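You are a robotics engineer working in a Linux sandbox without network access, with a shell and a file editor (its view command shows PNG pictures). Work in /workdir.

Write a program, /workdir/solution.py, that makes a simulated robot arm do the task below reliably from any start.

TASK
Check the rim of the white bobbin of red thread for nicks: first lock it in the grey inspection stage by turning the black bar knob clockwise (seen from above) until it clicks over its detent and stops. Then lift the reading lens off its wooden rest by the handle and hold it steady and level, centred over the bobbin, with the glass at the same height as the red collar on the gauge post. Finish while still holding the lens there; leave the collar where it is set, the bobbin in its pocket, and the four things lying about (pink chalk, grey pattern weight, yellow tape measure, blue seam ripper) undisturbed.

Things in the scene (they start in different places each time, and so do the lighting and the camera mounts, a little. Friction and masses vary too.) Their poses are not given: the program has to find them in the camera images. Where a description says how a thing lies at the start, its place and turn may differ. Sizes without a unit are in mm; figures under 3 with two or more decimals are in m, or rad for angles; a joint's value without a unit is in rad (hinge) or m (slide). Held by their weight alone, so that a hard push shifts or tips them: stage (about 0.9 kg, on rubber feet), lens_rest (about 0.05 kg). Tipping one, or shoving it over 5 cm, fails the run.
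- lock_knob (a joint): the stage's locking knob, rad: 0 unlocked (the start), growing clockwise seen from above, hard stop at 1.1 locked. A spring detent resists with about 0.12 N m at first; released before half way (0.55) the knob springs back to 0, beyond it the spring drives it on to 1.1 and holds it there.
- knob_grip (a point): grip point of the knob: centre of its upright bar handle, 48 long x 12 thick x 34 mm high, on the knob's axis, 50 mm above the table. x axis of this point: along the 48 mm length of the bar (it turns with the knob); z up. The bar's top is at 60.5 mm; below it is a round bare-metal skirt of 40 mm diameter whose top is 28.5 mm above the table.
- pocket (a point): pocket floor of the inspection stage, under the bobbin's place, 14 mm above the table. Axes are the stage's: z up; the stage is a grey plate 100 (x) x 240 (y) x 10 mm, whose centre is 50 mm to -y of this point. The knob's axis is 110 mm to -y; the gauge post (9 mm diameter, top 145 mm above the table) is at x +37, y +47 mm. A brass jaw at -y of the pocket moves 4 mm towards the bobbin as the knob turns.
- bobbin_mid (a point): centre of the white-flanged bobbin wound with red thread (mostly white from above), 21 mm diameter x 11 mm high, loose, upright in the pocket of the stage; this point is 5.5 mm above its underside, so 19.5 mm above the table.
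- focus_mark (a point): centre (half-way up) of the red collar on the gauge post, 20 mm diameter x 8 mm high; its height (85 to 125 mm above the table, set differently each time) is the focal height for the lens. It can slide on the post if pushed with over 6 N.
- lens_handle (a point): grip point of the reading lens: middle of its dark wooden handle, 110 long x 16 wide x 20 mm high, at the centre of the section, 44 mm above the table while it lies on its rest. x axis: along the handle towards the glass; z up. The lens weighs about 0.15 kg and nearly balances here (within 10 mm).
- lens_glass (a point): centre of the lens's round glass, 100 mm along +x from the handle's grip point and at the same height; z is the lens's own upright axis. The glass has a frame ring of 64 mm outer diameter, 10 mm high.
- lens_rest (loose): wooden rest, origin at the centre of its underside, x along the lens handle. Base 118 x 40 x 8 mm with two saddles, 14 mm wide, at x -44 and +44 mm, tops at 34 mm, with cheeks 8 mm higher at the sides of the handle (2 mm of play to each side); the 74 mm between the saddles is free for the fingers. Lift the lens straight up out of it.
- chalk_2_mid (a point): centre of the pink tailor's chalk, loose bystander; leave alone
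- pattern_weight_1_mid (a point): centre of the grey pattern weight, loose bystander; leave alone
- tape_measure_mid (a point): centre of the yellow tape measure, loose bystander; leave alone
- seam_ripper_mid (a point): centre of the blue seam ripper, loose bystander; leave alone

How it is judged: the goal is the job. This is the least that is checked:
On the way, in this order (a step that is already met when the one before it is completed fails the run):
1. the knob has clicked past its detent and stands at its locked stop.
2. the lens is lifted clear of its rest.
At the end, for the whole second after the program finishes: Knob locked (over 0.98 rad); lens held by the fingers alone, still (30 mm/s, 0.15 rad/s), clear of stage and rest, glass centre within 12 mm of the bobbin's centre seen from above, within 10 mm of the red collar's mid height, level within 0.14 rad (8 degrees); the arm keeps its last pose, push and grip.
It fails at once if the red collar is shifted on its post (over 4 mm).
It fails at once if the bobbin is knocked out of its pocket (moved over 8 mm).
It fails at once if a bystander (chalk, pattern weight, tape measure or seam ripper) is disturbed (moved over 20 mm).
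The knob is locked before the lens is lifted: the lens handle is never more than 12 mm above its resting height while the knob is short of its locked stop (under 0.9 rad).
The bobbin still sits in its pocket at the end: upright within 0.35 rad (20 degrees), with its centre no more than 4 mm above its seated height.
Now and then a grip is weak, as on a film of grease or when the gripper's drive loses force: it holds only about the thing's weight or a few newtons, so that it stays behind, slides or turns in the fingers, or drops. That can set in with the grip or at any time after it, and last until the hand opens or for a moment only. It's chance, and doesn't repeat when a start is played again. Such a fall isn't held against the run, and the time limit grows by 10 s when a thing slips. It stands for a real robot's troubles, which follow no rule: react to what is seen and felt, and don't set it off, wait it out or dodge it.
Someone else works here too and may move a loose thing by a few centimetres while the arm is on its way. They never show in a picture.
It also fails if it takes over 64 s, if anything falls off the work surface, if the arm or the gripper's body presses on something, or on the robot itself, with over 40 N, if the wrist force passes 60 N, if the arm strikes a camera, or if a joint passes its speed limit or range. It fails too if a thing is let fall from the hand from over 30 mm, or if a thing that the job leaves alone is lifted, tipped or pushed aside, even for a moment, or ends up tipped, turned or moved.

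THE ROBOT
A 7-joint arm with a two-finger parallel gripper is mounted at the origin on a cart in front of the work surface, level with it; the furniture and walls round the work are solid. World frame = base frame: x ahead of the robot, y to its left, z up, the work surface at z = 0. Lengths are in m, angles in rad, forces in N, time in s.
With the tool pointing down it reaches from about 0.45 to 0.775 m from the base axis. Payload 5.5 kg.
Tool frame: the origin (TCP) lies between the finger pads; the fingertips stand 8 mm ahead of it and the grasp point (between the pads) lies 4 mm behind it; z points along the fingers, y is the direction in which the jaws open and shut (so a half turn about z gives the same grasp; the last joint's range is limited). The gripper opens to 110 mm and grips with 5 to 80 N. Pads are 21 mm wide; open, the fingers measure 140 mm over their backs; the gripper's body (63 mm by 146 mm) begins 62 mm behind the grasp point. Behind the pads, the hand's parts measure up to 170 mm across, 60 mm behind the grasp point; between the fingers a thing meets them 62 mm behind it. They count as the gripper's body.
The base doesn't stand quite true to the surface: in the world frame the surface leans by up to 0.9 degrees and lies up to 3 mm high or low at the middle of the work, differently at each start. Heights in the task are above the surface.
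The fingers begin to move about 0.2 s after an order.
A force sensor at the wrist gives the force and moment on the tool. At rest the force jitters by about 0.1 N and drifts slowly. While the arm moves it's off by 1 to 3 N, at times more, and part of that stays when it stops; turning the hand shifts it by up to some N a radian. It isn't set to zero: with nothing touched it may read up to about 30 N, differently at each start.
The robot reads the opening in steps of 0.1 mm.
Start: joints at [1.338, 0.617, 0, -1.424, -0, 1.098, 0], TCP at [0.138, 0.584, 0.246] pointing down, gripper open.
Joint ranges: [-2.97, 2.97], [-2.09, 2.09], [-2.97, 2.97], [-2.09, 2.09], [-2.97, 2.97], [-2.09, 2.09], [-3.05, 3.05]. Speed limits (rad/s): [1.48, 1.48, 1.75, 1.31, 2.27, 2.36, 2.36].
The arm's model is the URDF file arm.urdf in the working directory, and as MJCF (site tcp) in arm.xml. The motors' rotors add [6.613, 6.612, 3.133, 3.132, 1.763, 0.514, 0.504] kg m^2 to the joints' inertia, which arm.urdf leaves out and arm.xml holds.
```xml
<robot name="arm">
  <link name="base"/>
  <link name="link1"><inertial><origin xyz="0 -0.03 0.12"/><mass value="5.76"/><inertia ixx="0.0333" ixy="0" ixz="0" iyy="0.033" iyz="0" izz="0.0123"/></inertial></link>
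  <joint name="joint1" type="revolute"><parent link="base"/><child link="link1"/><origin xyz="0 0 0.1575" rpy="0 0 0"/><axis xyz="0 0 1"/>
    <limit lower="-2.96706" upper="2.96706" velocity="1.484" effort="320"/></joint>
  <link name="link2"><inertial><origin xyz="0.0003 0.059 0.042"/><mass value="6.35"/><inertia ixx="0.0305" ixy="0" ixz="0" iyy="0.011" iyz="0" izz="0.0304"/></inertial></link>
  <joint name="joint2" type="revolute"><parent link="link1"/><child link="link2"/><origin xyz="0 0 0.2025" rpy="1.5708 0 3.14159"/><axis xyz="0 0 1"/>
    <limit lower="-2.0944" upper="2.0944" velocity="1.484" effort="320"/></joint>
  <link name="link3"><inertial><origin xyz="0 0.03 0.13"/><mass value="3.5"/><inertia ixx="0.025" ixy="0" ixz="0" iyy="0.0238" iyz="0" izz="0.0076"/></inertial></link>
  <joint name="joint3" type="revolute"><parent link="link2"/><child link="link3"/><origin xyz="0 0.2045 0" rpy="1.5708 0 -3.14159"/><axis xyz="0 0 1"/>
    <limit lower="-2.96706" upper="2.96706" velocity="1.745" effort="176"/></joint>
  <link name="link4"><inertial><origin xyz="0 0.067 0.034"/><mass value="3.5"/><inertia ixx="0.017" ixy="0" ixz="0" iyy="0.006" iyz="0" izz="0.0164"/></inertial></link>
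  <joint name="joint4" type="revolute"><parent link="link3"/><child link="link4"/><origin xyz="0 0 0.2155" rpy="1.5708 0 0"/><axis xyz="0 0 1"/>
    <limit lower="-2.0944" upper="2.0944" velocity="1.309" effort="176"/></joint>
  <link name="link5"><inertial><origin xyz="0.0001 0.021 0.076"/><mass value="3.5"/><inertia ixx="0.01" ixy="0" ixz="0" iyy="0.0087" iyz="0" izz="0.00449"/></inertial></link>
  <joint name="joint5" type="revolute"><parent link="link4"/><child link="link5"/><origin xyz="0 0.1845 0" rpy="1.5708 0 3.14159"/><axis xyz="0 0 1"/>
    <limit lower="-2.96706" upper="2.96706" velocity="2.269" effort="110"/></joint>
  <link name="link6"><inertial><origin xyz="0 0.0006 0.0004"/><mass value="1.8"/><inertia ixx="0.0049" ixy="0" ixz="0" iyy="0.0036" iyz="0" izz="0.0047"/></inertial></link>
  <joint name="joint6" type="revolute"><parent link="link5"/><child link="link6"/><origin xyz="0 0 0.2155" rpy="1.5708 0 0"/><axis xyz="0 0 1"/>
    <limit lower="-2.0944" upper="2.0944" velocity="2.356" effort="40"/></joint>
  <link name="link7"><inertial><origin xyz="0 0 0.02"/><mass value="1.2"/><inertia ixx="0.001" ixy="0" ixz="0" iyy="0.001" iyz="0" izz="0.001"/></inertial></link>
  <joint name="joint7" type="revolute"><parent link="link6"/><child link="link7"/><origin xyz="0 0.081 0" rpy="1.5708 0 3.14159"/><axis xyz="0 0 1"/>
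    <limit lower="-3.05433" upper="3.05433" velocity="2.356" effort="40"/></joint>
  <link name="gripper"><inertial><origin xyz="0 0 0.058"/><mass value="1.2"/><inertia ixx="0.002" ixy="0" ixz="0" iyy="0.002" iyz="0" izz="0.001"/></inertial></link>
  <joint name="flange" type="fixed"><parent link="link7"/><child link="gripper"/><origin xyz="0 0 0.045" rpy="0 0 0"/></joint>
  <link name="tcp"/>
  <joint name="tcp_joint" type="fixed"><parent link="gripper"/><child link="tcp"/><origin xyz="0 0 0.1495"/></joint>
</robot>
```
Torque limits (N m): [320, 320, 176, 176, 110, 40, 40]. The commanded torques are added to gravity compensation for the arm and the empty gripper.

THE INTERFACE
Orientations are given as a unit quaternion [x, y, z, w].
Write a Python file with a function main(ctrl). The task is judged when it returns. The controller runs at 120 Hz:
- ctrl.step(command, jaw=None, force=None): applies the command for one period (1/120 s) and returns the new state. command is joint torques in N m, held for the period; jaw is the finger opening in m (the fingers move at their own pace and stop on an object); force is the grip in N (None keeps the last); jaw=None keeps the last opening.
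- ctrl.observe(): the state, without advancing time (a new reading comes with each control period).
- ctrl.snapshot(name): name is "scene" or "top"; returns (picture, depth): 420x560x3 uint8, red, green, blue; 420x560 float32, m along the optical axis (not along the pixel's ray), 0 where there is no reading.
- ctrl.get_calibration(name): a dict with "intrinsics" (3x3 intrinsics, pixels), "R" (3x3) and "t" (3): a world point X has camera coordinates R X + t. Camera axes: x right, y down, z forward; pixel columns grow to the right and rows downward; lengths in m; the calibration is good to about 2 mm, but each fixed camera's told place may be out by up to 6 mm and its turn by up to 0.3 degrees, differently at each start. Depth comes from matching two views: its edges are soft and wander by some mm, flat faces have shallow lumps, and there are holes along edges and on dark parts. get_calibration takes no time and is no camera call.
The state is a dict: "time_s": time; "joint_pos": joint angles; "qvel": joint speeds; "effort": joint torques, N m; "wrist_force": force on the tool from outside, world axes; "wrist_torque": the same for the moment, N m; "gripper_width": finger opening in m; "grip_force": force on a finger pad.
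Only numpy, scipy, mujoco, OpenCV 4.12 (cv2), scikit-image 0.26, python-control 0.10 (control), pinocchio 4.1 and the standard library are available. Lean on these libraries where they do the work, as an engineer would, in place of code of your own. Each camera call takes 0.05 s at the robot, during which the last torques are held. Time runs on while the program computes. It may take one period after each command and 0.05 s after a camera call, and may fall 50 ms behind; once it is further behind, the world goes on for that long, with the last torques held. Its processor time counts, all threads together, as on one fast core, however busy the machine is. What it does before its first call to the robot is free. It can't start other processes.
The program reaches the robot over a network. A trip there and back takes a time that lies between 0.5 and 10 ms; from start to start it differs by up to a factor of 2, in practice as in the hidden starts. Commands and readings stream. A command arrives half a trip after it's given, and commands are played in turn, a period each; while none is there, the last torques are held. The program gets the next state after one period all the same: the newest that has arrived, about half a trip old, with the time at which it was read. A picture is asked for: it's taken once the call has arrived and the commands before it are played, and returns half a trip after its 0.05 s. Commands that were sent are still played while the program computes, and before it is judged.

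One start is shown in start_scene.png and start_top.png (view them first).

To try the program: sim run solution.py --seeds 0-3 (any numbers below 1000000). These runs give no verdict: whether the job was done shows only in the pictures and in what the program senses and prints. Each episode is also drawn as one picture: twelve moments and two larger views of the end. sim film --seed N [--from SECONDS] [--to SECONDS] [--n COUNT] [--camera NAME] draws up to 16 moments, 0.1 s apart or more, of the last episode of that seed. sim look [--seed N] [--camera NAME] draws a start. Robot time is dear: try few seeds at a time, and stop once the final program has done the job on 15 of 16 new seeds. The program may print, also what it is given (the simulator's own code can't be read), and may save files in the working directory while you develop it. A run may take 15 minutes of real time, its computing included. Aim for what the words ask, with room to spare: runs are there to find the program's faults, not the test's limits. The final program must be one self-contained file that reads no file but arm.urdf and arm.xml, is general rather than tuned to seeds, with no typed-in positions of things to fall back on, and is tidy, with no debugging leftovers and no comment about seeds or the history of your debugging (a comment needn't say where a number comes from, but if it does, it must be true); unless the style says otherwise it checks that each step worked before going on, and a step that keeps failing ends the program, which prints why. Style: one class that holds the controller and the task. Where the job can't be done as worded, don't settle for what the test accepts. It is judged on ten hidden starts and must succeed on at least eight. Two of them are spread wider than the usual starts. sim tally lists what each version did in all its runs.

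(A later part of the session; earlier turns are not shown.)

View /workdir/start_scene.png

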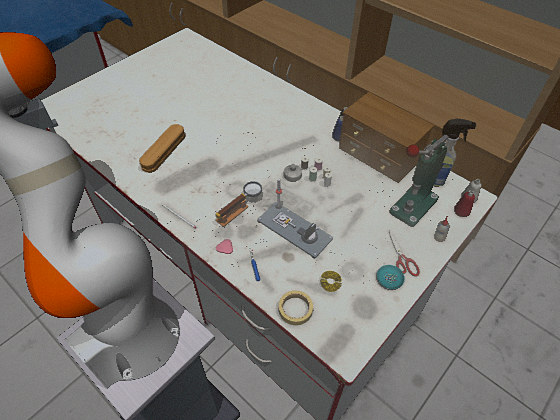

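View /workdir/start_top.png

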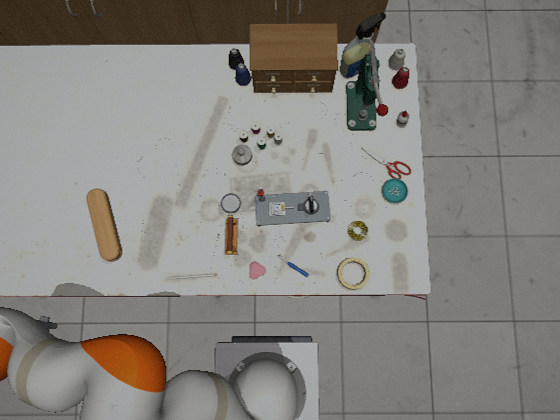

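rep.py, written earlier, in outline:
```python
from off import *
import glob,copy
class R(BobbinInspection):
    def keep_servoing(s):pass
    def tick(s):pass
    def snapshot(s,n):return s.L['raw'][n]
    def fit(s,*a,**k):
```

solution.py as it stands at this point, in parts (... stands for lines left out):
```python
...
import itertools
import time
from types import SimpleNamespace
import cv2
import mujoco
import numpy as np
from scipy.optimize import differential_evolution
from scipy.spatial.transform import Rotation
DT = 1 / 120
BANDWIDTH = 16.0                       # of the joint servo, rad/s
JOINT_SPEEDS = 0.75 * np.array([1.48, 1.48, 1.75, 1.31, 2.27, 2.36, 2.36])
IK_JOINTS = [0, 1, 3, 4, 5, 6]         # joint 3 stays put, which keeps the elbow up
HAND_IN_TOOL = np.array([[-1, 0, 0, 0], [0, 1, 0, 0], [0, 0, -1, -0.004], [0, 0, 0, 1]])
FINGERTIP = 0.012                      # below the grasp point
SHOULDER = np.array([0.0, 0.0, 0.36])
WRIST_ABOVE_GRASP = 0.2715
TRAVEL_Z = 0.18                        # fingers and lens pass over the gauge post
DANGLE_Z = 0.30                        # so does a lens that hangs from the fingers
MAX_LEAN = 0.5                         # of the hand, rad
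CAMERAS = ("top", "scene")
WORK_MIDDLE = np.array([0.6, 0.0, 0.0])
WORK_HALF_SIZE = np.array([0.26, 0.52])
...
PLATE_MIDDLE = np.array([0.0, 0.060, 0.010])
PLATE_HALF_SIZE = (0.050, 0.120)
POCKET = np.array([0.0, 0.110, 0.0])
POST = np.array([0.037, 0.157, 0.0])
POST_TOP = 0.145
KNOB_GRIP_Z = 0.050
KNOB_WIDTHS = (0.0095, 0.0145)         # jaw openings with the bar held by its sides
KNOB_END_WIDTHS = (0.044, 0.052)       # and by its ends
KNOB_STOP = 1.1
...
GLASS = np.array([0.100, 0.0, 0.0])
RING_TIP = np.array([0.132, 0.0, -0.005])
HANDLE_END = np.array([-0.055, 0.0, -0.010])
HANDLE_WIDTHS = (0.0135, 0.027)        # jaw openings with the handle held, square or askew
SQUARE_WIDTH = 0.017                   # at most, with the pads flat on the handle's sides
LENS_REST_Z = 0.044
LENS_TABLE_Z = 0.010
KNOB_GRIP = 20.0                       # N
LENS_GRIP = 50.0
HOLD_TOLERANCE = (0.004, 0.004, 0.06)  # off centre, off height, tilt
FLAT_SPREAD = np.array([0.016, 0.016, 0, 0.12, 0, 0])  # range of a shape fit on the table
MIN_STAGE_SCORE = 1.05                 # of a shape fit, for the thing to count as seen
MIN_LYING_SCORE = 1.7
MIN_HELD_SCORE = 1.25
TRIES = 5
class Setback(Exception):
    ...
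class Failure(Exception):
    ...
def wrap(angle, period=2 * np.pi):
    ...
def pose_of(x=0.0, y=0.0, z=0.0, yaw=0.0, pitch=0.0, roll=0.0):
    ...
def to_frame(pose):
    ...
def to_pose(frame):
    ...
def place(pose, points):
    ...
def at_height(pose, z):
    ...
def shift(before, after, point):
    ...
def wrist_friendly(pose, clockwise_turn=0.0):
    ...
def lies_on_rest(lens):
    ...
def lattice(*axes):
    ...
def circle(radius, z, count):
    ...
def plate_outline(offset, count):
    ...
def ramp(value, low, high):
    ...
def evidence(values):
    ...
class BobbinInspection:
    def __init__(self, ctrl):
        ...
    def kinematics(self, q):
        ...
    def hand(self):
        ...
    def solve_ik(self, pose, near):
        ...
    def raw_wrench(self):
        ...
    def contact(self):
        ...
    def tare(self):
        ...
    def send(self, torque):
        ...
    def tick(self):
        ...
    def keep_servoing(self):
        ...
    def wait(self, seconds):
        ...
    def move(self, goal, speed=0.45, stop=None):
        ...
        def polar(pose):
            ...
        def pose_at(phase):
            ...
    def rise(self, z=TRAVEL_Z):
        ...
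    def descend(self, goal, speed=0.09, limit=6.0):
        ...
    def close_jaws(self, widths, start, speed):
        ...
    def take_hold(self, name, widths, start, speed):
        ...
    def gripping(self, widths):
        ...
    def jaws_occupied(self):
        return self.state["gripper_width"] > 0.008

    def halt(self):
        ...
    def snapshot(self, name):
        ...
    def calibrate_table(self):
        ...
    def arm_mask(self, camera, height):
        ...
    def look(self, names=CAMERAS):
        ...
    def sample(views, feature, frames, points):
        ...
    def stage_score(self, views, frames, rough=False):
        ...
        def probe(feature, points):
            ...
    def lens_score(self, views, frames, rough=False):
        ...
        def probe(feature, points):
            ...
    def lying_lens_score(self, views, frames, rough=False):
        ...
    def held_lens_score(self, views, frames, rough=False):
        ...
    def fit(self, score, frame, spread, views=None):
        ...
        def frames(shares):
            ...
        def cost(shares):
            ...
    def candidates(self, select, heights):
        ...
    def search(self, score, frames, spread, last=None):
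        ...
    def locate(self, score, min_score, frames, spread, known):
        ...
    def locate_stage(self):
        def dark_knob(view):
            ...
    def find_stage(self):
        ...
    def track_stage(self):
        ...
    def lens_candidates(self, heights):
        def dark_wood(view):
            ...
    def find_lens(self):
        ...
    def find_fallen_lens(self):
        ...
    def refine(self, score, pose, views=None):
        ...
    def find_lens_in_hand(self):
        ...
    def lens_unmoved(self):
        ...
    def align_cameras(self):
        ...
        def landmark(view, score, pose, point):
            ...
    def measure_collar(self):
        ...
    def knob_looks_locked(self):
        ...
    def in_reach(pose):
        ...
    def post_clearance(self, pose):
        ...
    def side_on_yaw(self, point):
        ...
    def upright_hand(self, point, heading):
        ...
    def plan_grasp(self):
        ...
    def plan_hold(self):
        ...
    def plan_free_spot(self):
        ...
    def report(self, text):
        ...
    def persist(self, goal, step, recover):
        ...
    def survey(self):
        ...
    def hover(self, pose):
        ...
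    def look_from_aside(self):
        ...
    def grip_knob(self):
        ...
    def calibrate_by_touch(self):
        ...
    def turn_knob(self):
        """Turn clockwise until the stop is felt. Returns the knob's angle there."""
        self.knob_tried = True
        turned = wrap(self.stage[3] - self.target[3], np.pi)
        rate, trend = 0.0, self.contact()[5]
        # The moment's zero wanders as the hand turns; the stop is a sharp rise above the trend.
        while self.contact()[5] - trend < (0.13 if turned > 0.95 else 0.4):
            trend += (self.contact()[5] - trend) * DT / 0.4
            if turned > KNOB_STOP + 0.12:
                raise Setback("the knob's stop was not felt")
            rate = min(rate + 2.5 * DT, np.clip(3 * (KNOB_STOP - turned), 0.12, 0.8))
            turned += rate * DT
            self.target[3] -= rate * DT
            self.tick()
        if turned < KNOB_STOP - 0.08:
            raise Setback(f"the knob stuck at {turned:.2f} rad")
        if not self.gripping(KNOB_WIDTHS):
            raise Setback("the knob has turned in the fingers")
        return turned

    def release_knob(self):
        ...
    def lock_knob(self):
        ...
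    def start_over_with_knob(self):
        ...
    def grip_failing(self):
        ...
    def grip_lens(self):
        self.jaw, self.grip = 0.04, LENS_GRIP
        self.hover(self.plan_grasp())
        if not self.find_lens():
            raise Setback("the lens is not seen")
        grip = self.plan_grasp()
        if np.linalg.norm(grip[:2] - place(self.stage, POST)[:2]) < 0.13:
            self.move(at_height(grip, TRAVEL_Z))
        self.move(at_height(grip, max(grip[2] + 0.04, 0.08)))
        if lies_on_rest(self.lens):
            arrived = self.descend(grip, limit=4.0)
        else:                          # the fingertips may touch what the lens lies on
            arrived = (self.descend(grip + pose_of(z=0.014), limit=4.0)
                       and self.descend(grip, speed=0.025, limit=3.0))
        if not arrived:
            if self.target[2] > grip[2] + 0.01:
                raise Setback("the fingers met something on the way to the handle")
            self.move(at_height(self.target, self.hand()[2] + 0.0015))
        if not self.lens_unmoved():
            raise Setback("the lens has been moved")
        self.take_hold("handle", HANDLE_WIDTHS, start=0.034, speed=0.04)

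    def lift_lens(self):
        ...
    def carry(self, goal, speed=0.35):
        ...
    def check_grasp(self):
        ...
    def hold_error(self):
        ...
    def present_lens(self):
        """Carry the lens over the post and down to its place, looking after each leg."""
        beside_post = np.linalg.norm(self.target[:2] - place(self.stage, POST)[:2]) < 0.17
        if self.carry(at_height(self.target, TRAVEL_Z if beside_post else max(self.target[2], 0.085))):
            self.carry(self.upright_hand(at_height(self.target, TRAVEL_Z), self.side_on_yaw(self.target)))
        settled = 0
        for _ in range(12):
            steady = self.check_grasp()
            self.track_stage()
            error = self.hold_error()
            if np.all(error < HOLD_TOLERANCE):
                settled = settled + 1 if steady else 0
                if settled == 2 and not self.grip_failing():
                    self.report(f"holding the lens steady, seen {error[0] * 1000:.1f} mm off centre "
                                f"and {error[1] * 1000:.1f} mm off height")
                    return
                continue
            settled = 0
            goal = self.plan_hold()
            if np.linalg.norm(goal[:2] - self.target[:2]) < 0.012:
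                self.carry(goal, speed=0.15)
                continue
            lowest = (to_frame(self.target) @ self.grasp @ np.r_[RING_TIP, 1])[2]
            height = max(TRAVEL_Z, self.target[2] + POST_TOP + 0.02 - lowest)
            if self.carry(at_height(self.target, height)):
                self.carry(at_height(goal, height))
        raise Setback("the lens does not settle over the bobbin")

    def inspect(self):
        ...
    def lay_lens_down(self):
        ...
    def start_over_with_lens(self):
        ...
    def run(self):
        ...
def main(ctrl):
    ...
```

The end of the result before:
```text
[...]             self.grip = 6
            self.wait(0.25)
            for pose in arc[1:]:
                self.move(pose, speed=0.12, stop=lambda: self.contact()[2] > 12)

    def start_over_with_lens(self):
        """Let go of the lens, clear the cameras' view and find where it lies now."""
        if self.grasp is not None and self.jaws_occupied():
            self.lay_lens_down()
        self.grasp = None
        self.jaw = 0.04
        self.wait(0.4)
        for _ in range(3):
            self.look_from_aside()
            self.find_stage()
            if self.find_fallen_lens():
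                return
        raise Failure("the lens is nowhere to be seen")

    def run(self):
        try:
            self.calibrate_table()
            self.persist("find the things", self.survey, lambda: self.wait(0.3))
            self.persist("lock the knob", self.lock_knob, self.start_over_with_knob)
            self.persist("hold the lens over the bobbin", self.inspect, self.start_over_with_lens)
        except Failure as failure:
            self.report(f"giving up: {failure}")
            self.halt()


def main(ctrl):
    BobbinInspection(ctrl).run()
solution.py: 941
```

```bash
cd /workdir; python3 - <<'E'
s=open('solution.py').read()
def rep(a,b):
    global s
    assert a in s,a
    s=s.replace(a,b)
rep("rate, trend = 0.0, self.contact()[5]","rate = trend = 0.0")
rep('self.state["gripper_width"] > 0.008','self.state["gripper_width"] > 0.004')
rep('''            raise Setback("the lens is not seen")''','''            self.report("the lens is not seen past the arm; going by where it last was")''')
rep('''            self.carry(self.upright_hand(at_height(self.target, TRAVEL_Z), self.side_on_yaw(self.target)))''','''            above = at_height(self.target, TRAVEL_Z)
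            self.carry(self.upright_hand(above, self.side_on_yaw(above)))''')
open('solution.py','w').write(s)
E
sim run solution.py --seeds 1000-1007 | grep -v -e drawn -e found -e peaks; sim tally | tail -2
```

```text
seed 1000: ran (26.72 s, 0.05 s of it while the program computed)
  printed:
     12.6 s  knob gripped; cameras corrected by 3.9 mm
     15.9 s  knob locked; its stop was felt at 1.11 rad
     21.3 s  lens lifted
     25.4 s  holding the lens steady, seen 0.2 mm off centre and 0.0 mm off height
seed 1001: ran (28.58 s, 0.05 s of it while the program computed)
  printed:
     12.2 s  knob gripped; cameras corrected by 5.3 mm
     15.5 s  knob locked; its stop was felt at 1.11 rad
     21.0 s  lens lifted
     27.3 s  holding the lens steady, seen 0.0 mm off centre and 0.1 mm off height
seed 1002: ran (26.92 s, 0.05 s of it while the program computed)
  printed:
     12.6 s  knob gripped; cameras corrected by 2.6 mm
     15.9 s  knob locked; its stop was felt at 1.10 rad
     21.2 s  lens lifted
     25.6 s  holding the lens steady, seen 0.2 mm off centre and 1.2 mm off height
seed 1003: ran (27.68 s, 0.05 s of it while the program computed)
  printed:
     12.0 s  knob gripped; cameras corrected by 4.1 mm
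     15.3 s  knob locked; its stop was felt at 1.10 rad
     20.9 s  lens lifted
     26.4 s  holding the lens steady, seen 0.2 mm off centre and 0.4 mm off height
seed 1004: ran (27.68 s)
  printed:
     11.8 s  knob gripped; cameras corrected by 2.1 mm
     15.1 s  knob locked; its stop was felt at 1.10 rad
     20.9 s  lens lifted
     26.4 s  holding the lens steady, seen 0.7 mm off centre and 0.6 mm off height
seed 1005: ran (28.76 s, 0.05 s of it while the program computed)
  printed:
     12.7 s  knob gripped; cameras corrected by 8.1 mm
     16.0 s  knob locked; its stop was felt at 1.10 rad
     21.7 s  lens lifted
     27.4 s  holding the lens steady, seen 0.7 mm off centre and 0.5 mm off height
seed 1006: ran (27.47 s)
  printed:
     13.0 s  knob gripped; cameras corrected by 4.6 mm
     16.3 s  knob locked; its stop was felt at 1.11 rad
     21.9 s  lens lifted
     26.2 s  holding the lens steady, seen 0.3 mm off centre and 0.6 mm off height
seed 1007: ran (26.64 s)
  printed:
     12.4 s  knob gripped; cameras corrected by 3.7 mm
     15.7 s  knob locked; its stop was felt at 1.11 rad
     21.1 s  lens lifted
     25.3 s  holding the lens steady, seen 0.5 mm off centre and 0.2 mm off height
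8 run
version 17, inj_1.py: 1 runs, on seeds 1; peak wrist force 6 N, highest fall 1 mm, largest shift of a thing to be left alone 0 mm
version 18, solution.py as it stands: 8 runs, on seeds 1000-1007; peak wrist force 6 N, highest fall 0 mm, largest shift of a thing to be left alone 0 mm
```

```bash
cd /workdir; sim run solution.py --seeds 1008-1015 | grep -v -e drawn -e found; sim tally | tail -1
python3 - <<'E'
import cv2,glob,numpy as np
T=[]
for s in range(1000,1016):
    im=cv2.imread(glob.glob(f'/workdir/pics/film_*_{s}.png')[0])[785:985,745:985]
    im=cv2.resize(im,None,fx=2,fy=2,interpolation=cv2.INTER_CUBIC);cv2.putText(im,str(s),(5,20),0,.7,(255,0,0),2);T.append(im)
cv2.imwrite('/workdir/pics/ends.png',np.vstack([np.hstack(T[i:i+4]) for i in range(0,16,4)]))
E
```

View /workdir/pics/ends.png

```text
seed 1008: ran (26.74 s)
  peaks (forces smoothed over 0.04 s; joint_speed as a share of its limit): {'wrist_N': 5.68, 'joint_speed': 0.76}
  printed:
     12.6 s  knob gripped; cameras corrected by 5.0 mm
     15.9 s  knob locked; its stop was felt at 1.10 rad
     21.2 s  lens lifted
     25.4 s  holding the lens steady, seen 1.1 mm off centre and 0.9 mm off height
seed 1009: ran (28.15 s)
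  peaks (forces smoothed over 0.04 s; joint_speed as a share of its limit): {'wrist_N': 3.63, 'joint_speed': 0.76}
  printed:
     12.4 s  knob gripped; cameras corrected by 5.0 mm
     15.7 s  knob locked; its stop was felt at 1.11 rad
     21.5 s  lens lifted
     26.8 s  holding the lens steady, seen 1.0 mm off centre and 0.1 mm off height
seed 1010: ran (27.65 s)
  peaks (forces smoothed over 0.04 s; joint_speed as a share of its limit): {'wrist_N': 3.73, 'joint_speed': 0.76}
  printed:
     12.5 s  knob gripped; cameras corrected by 1.7 mm
     15.8 s  knob locked; its stop was felt at 1.11 rad
     21.5 s  lens lifted
     26.3 s  holding the lens steady, seen 1.3 mm off centre and 1.4 mm off height
seed 1011: ran (28.81 s)
  peaks (forces smoothed over 0.04 s; joint_speed as a share of its limit): {'wrist_N': 5.01, 'joint_speed': 0.77}
  printed:
     14.0 s  knob gripped; cameras corrected by 10.9 mm
     17.3 s  knob locked; its stop was felt at 1.11 rad
     22.8 s  lens lifted
     27.5 s  holding the lens steady, seen 0.1 mm off centre and 0.4 mm off height
seed 1012: ran (27.56 s, 0.05 s of it while the program computed)
  peaks (forces smoothed over 0.04 s; joint_speed as a share of its limit): {'wrist_N': 4.37, 'joint_speed': 0.76}
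  printed:
     11.8 s  knob gripped; cameras corrected by 1.9 mm
     15.1 s  knob locked; its stop was felt at 1.10 rad
     20.4 s  lens lifted
     26.2 s  holding the lens steady, seen 2.1 mm off centre and 0.8 mm off height
seed 1013: ran (5.44 s)
  peaks (forces smoothed over 0.04 s; joint_speed as a share of its limit): {'wrist_N': 0.55, 'joint_speed': 0.01}
  printed:
      0.6 s  the stage or the lens is not seen
      1.4 s  the stage or the lens is not seen
      2.2 s  the stage or the lens is not seen
      2.9 s  the stage or the lens is not seen
      3.6 s  the stage or the lens is not seen
      3.6 s  giving up: could not find the things: the stage or the lens is not seen
seed 1014: ran (28.66 s, 0.05 s of it while the program computed)
  peaks (forces smoothed over 0.04 s; joint_speed as a share of its limit): {'wrist_N': 3.63, 'joint_speed': 0.76}
  printed:
     12.9 s  knob gripped; cameras corrected by 3.7 mm
     16.2 s  knob locked; its stop was felt at 1.10 rad
     21.9 s  lens lifted
     27.4 s  holding the lens steady, seen 0.4 mm off centre and 0.2 mm off height
seed 1015: ran (28.67 s)
  peaks (forces smoothed over 0.04 s; joint_speed as a share of its limit): {'wrist_N': 3.62, 'joint_speed': 0.76}
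  printed:
     13.4 s  knob gripped; cameras corrected by 8.2 mm
     16.7 s  knob locked; its stop was felt at 1.10 rad
     22.4 s  lens lifted
     27.4 s  holding the lens steady, seen 0.4 mm off centre and 0.5 mm off height
8 run
version 18, solution.py as it stands: 16 runs, on seeds 1000-1015; peak wrist force 6 N, highest fall 0 mm, largest shift of a thing to be left alone 0 mm
```

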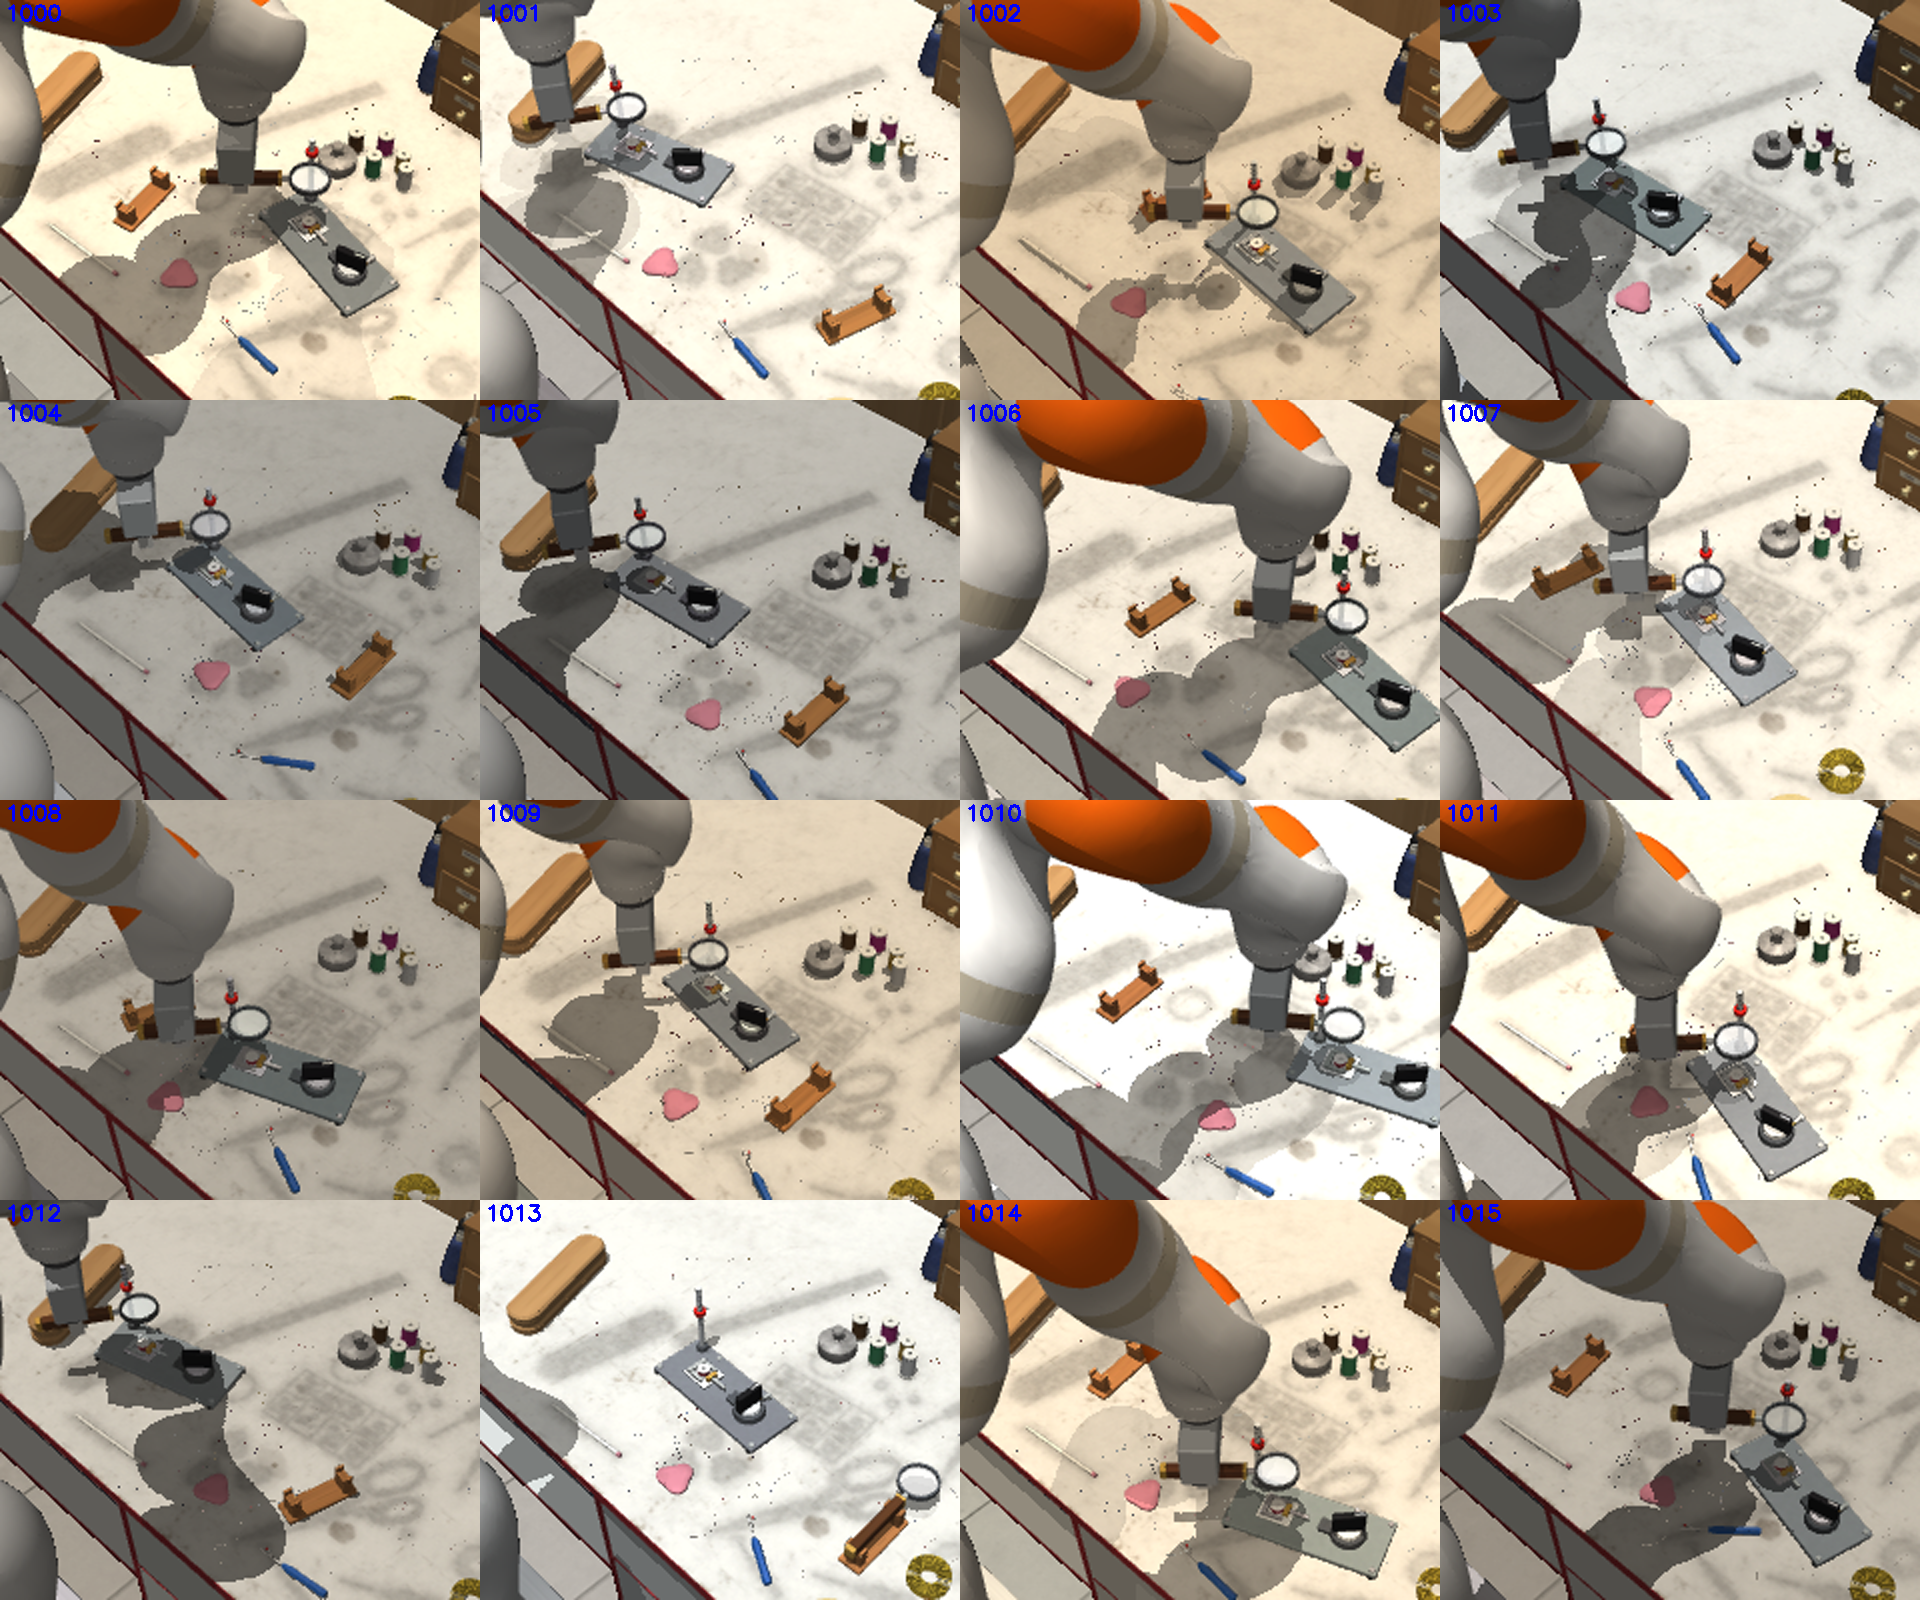

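```bash
cd /workdir; sim look --seed 1013 --camera top; cp $(ls -t pics/look_* | head -1) pics/l1013.png
cat > sens.py <<'E'
from rep import *
def trial(s,off,haze):
    D=pickle.load(open(f'data/s{s}.pkl','rb'));c=D['top']['cal'];c['t']=c['t']-c['R']@np.r_[off,0]
    B=R(Fake(D));B.F=[];B.L=dict(raw={n:(np.uint8(D[n]['shots'][0][0]*(1-haze)+165*haze),D[n]['shots'][0][1]) for n in CAMERAS})
    B.calibrate_table();B.look();return ('s' if not B.find_stage() else '')+('l' if not B.find_lens() else '') or '.'
for off,h in[((0,0),0),((.008,0),0),((-.008,0),0),((0,.008),0),((0,-.008),0),((.016,0),0),((0,.016),0),((0,-.016),0),((0,0),.15),((0,0),.3)]:
    print(off,h,[trial(s,off,h) for s in range(8)])
E
OMP_NUM_THREADS=1 python3 sens.py; mkdir -p dev; mv $(ls *.py | grep -v '^solution.py$') *.sh o4 dev/; ls; sim tally | tail -1
```

View /workdir/pics/l1013.png

```text
picture: /workdir/pics/look_2.png
(0, 0) 0 ['.', '.', '.', '.', '.', '.', '.', '.']
(0.008, 0) 0 ['.', '.', '.', '.', '.', '.', '.', '.']
(-0.008, 0) 0 ['.', '.', '.', '.', '.', '.', '.', '.']
(0, 0.008) 0 ['.', '.', '.', '.', '.', '.', '.', '.']
(0, -0.008) 0 ['.', '.', '.', '.', '.', '.', 'l', '.']
(0.016, 0) 0 ['.', '.', '.', '.', '.', '.', '.', '.']
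(0, 0.016) 0 ['.', '.', '.', '.', '.', '.', '.', '.']
(0, -0.016) 0 ['.', '.', '.', '.', '.', '.', 'l', '.']
(0, 0) 0.15 ['.', '.', '.', '.', '.', '.', '.', '.']
(0, 0) 0.3 ['l', 'l', 'l', '.', 'l', '.', 'l', '.']
arm.urdf
arm.xml
data
dev
pics
solution.py
start_scene.png
start_top.png
version 18, solution.py as it stands: 16 runs, on seeds 1000-1015; peak wrist force 6 N, highest fall 0 mm, largest shift of a thing to be left alone 0 mm
```

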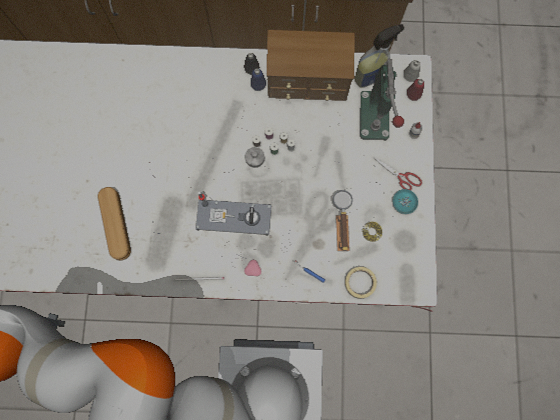

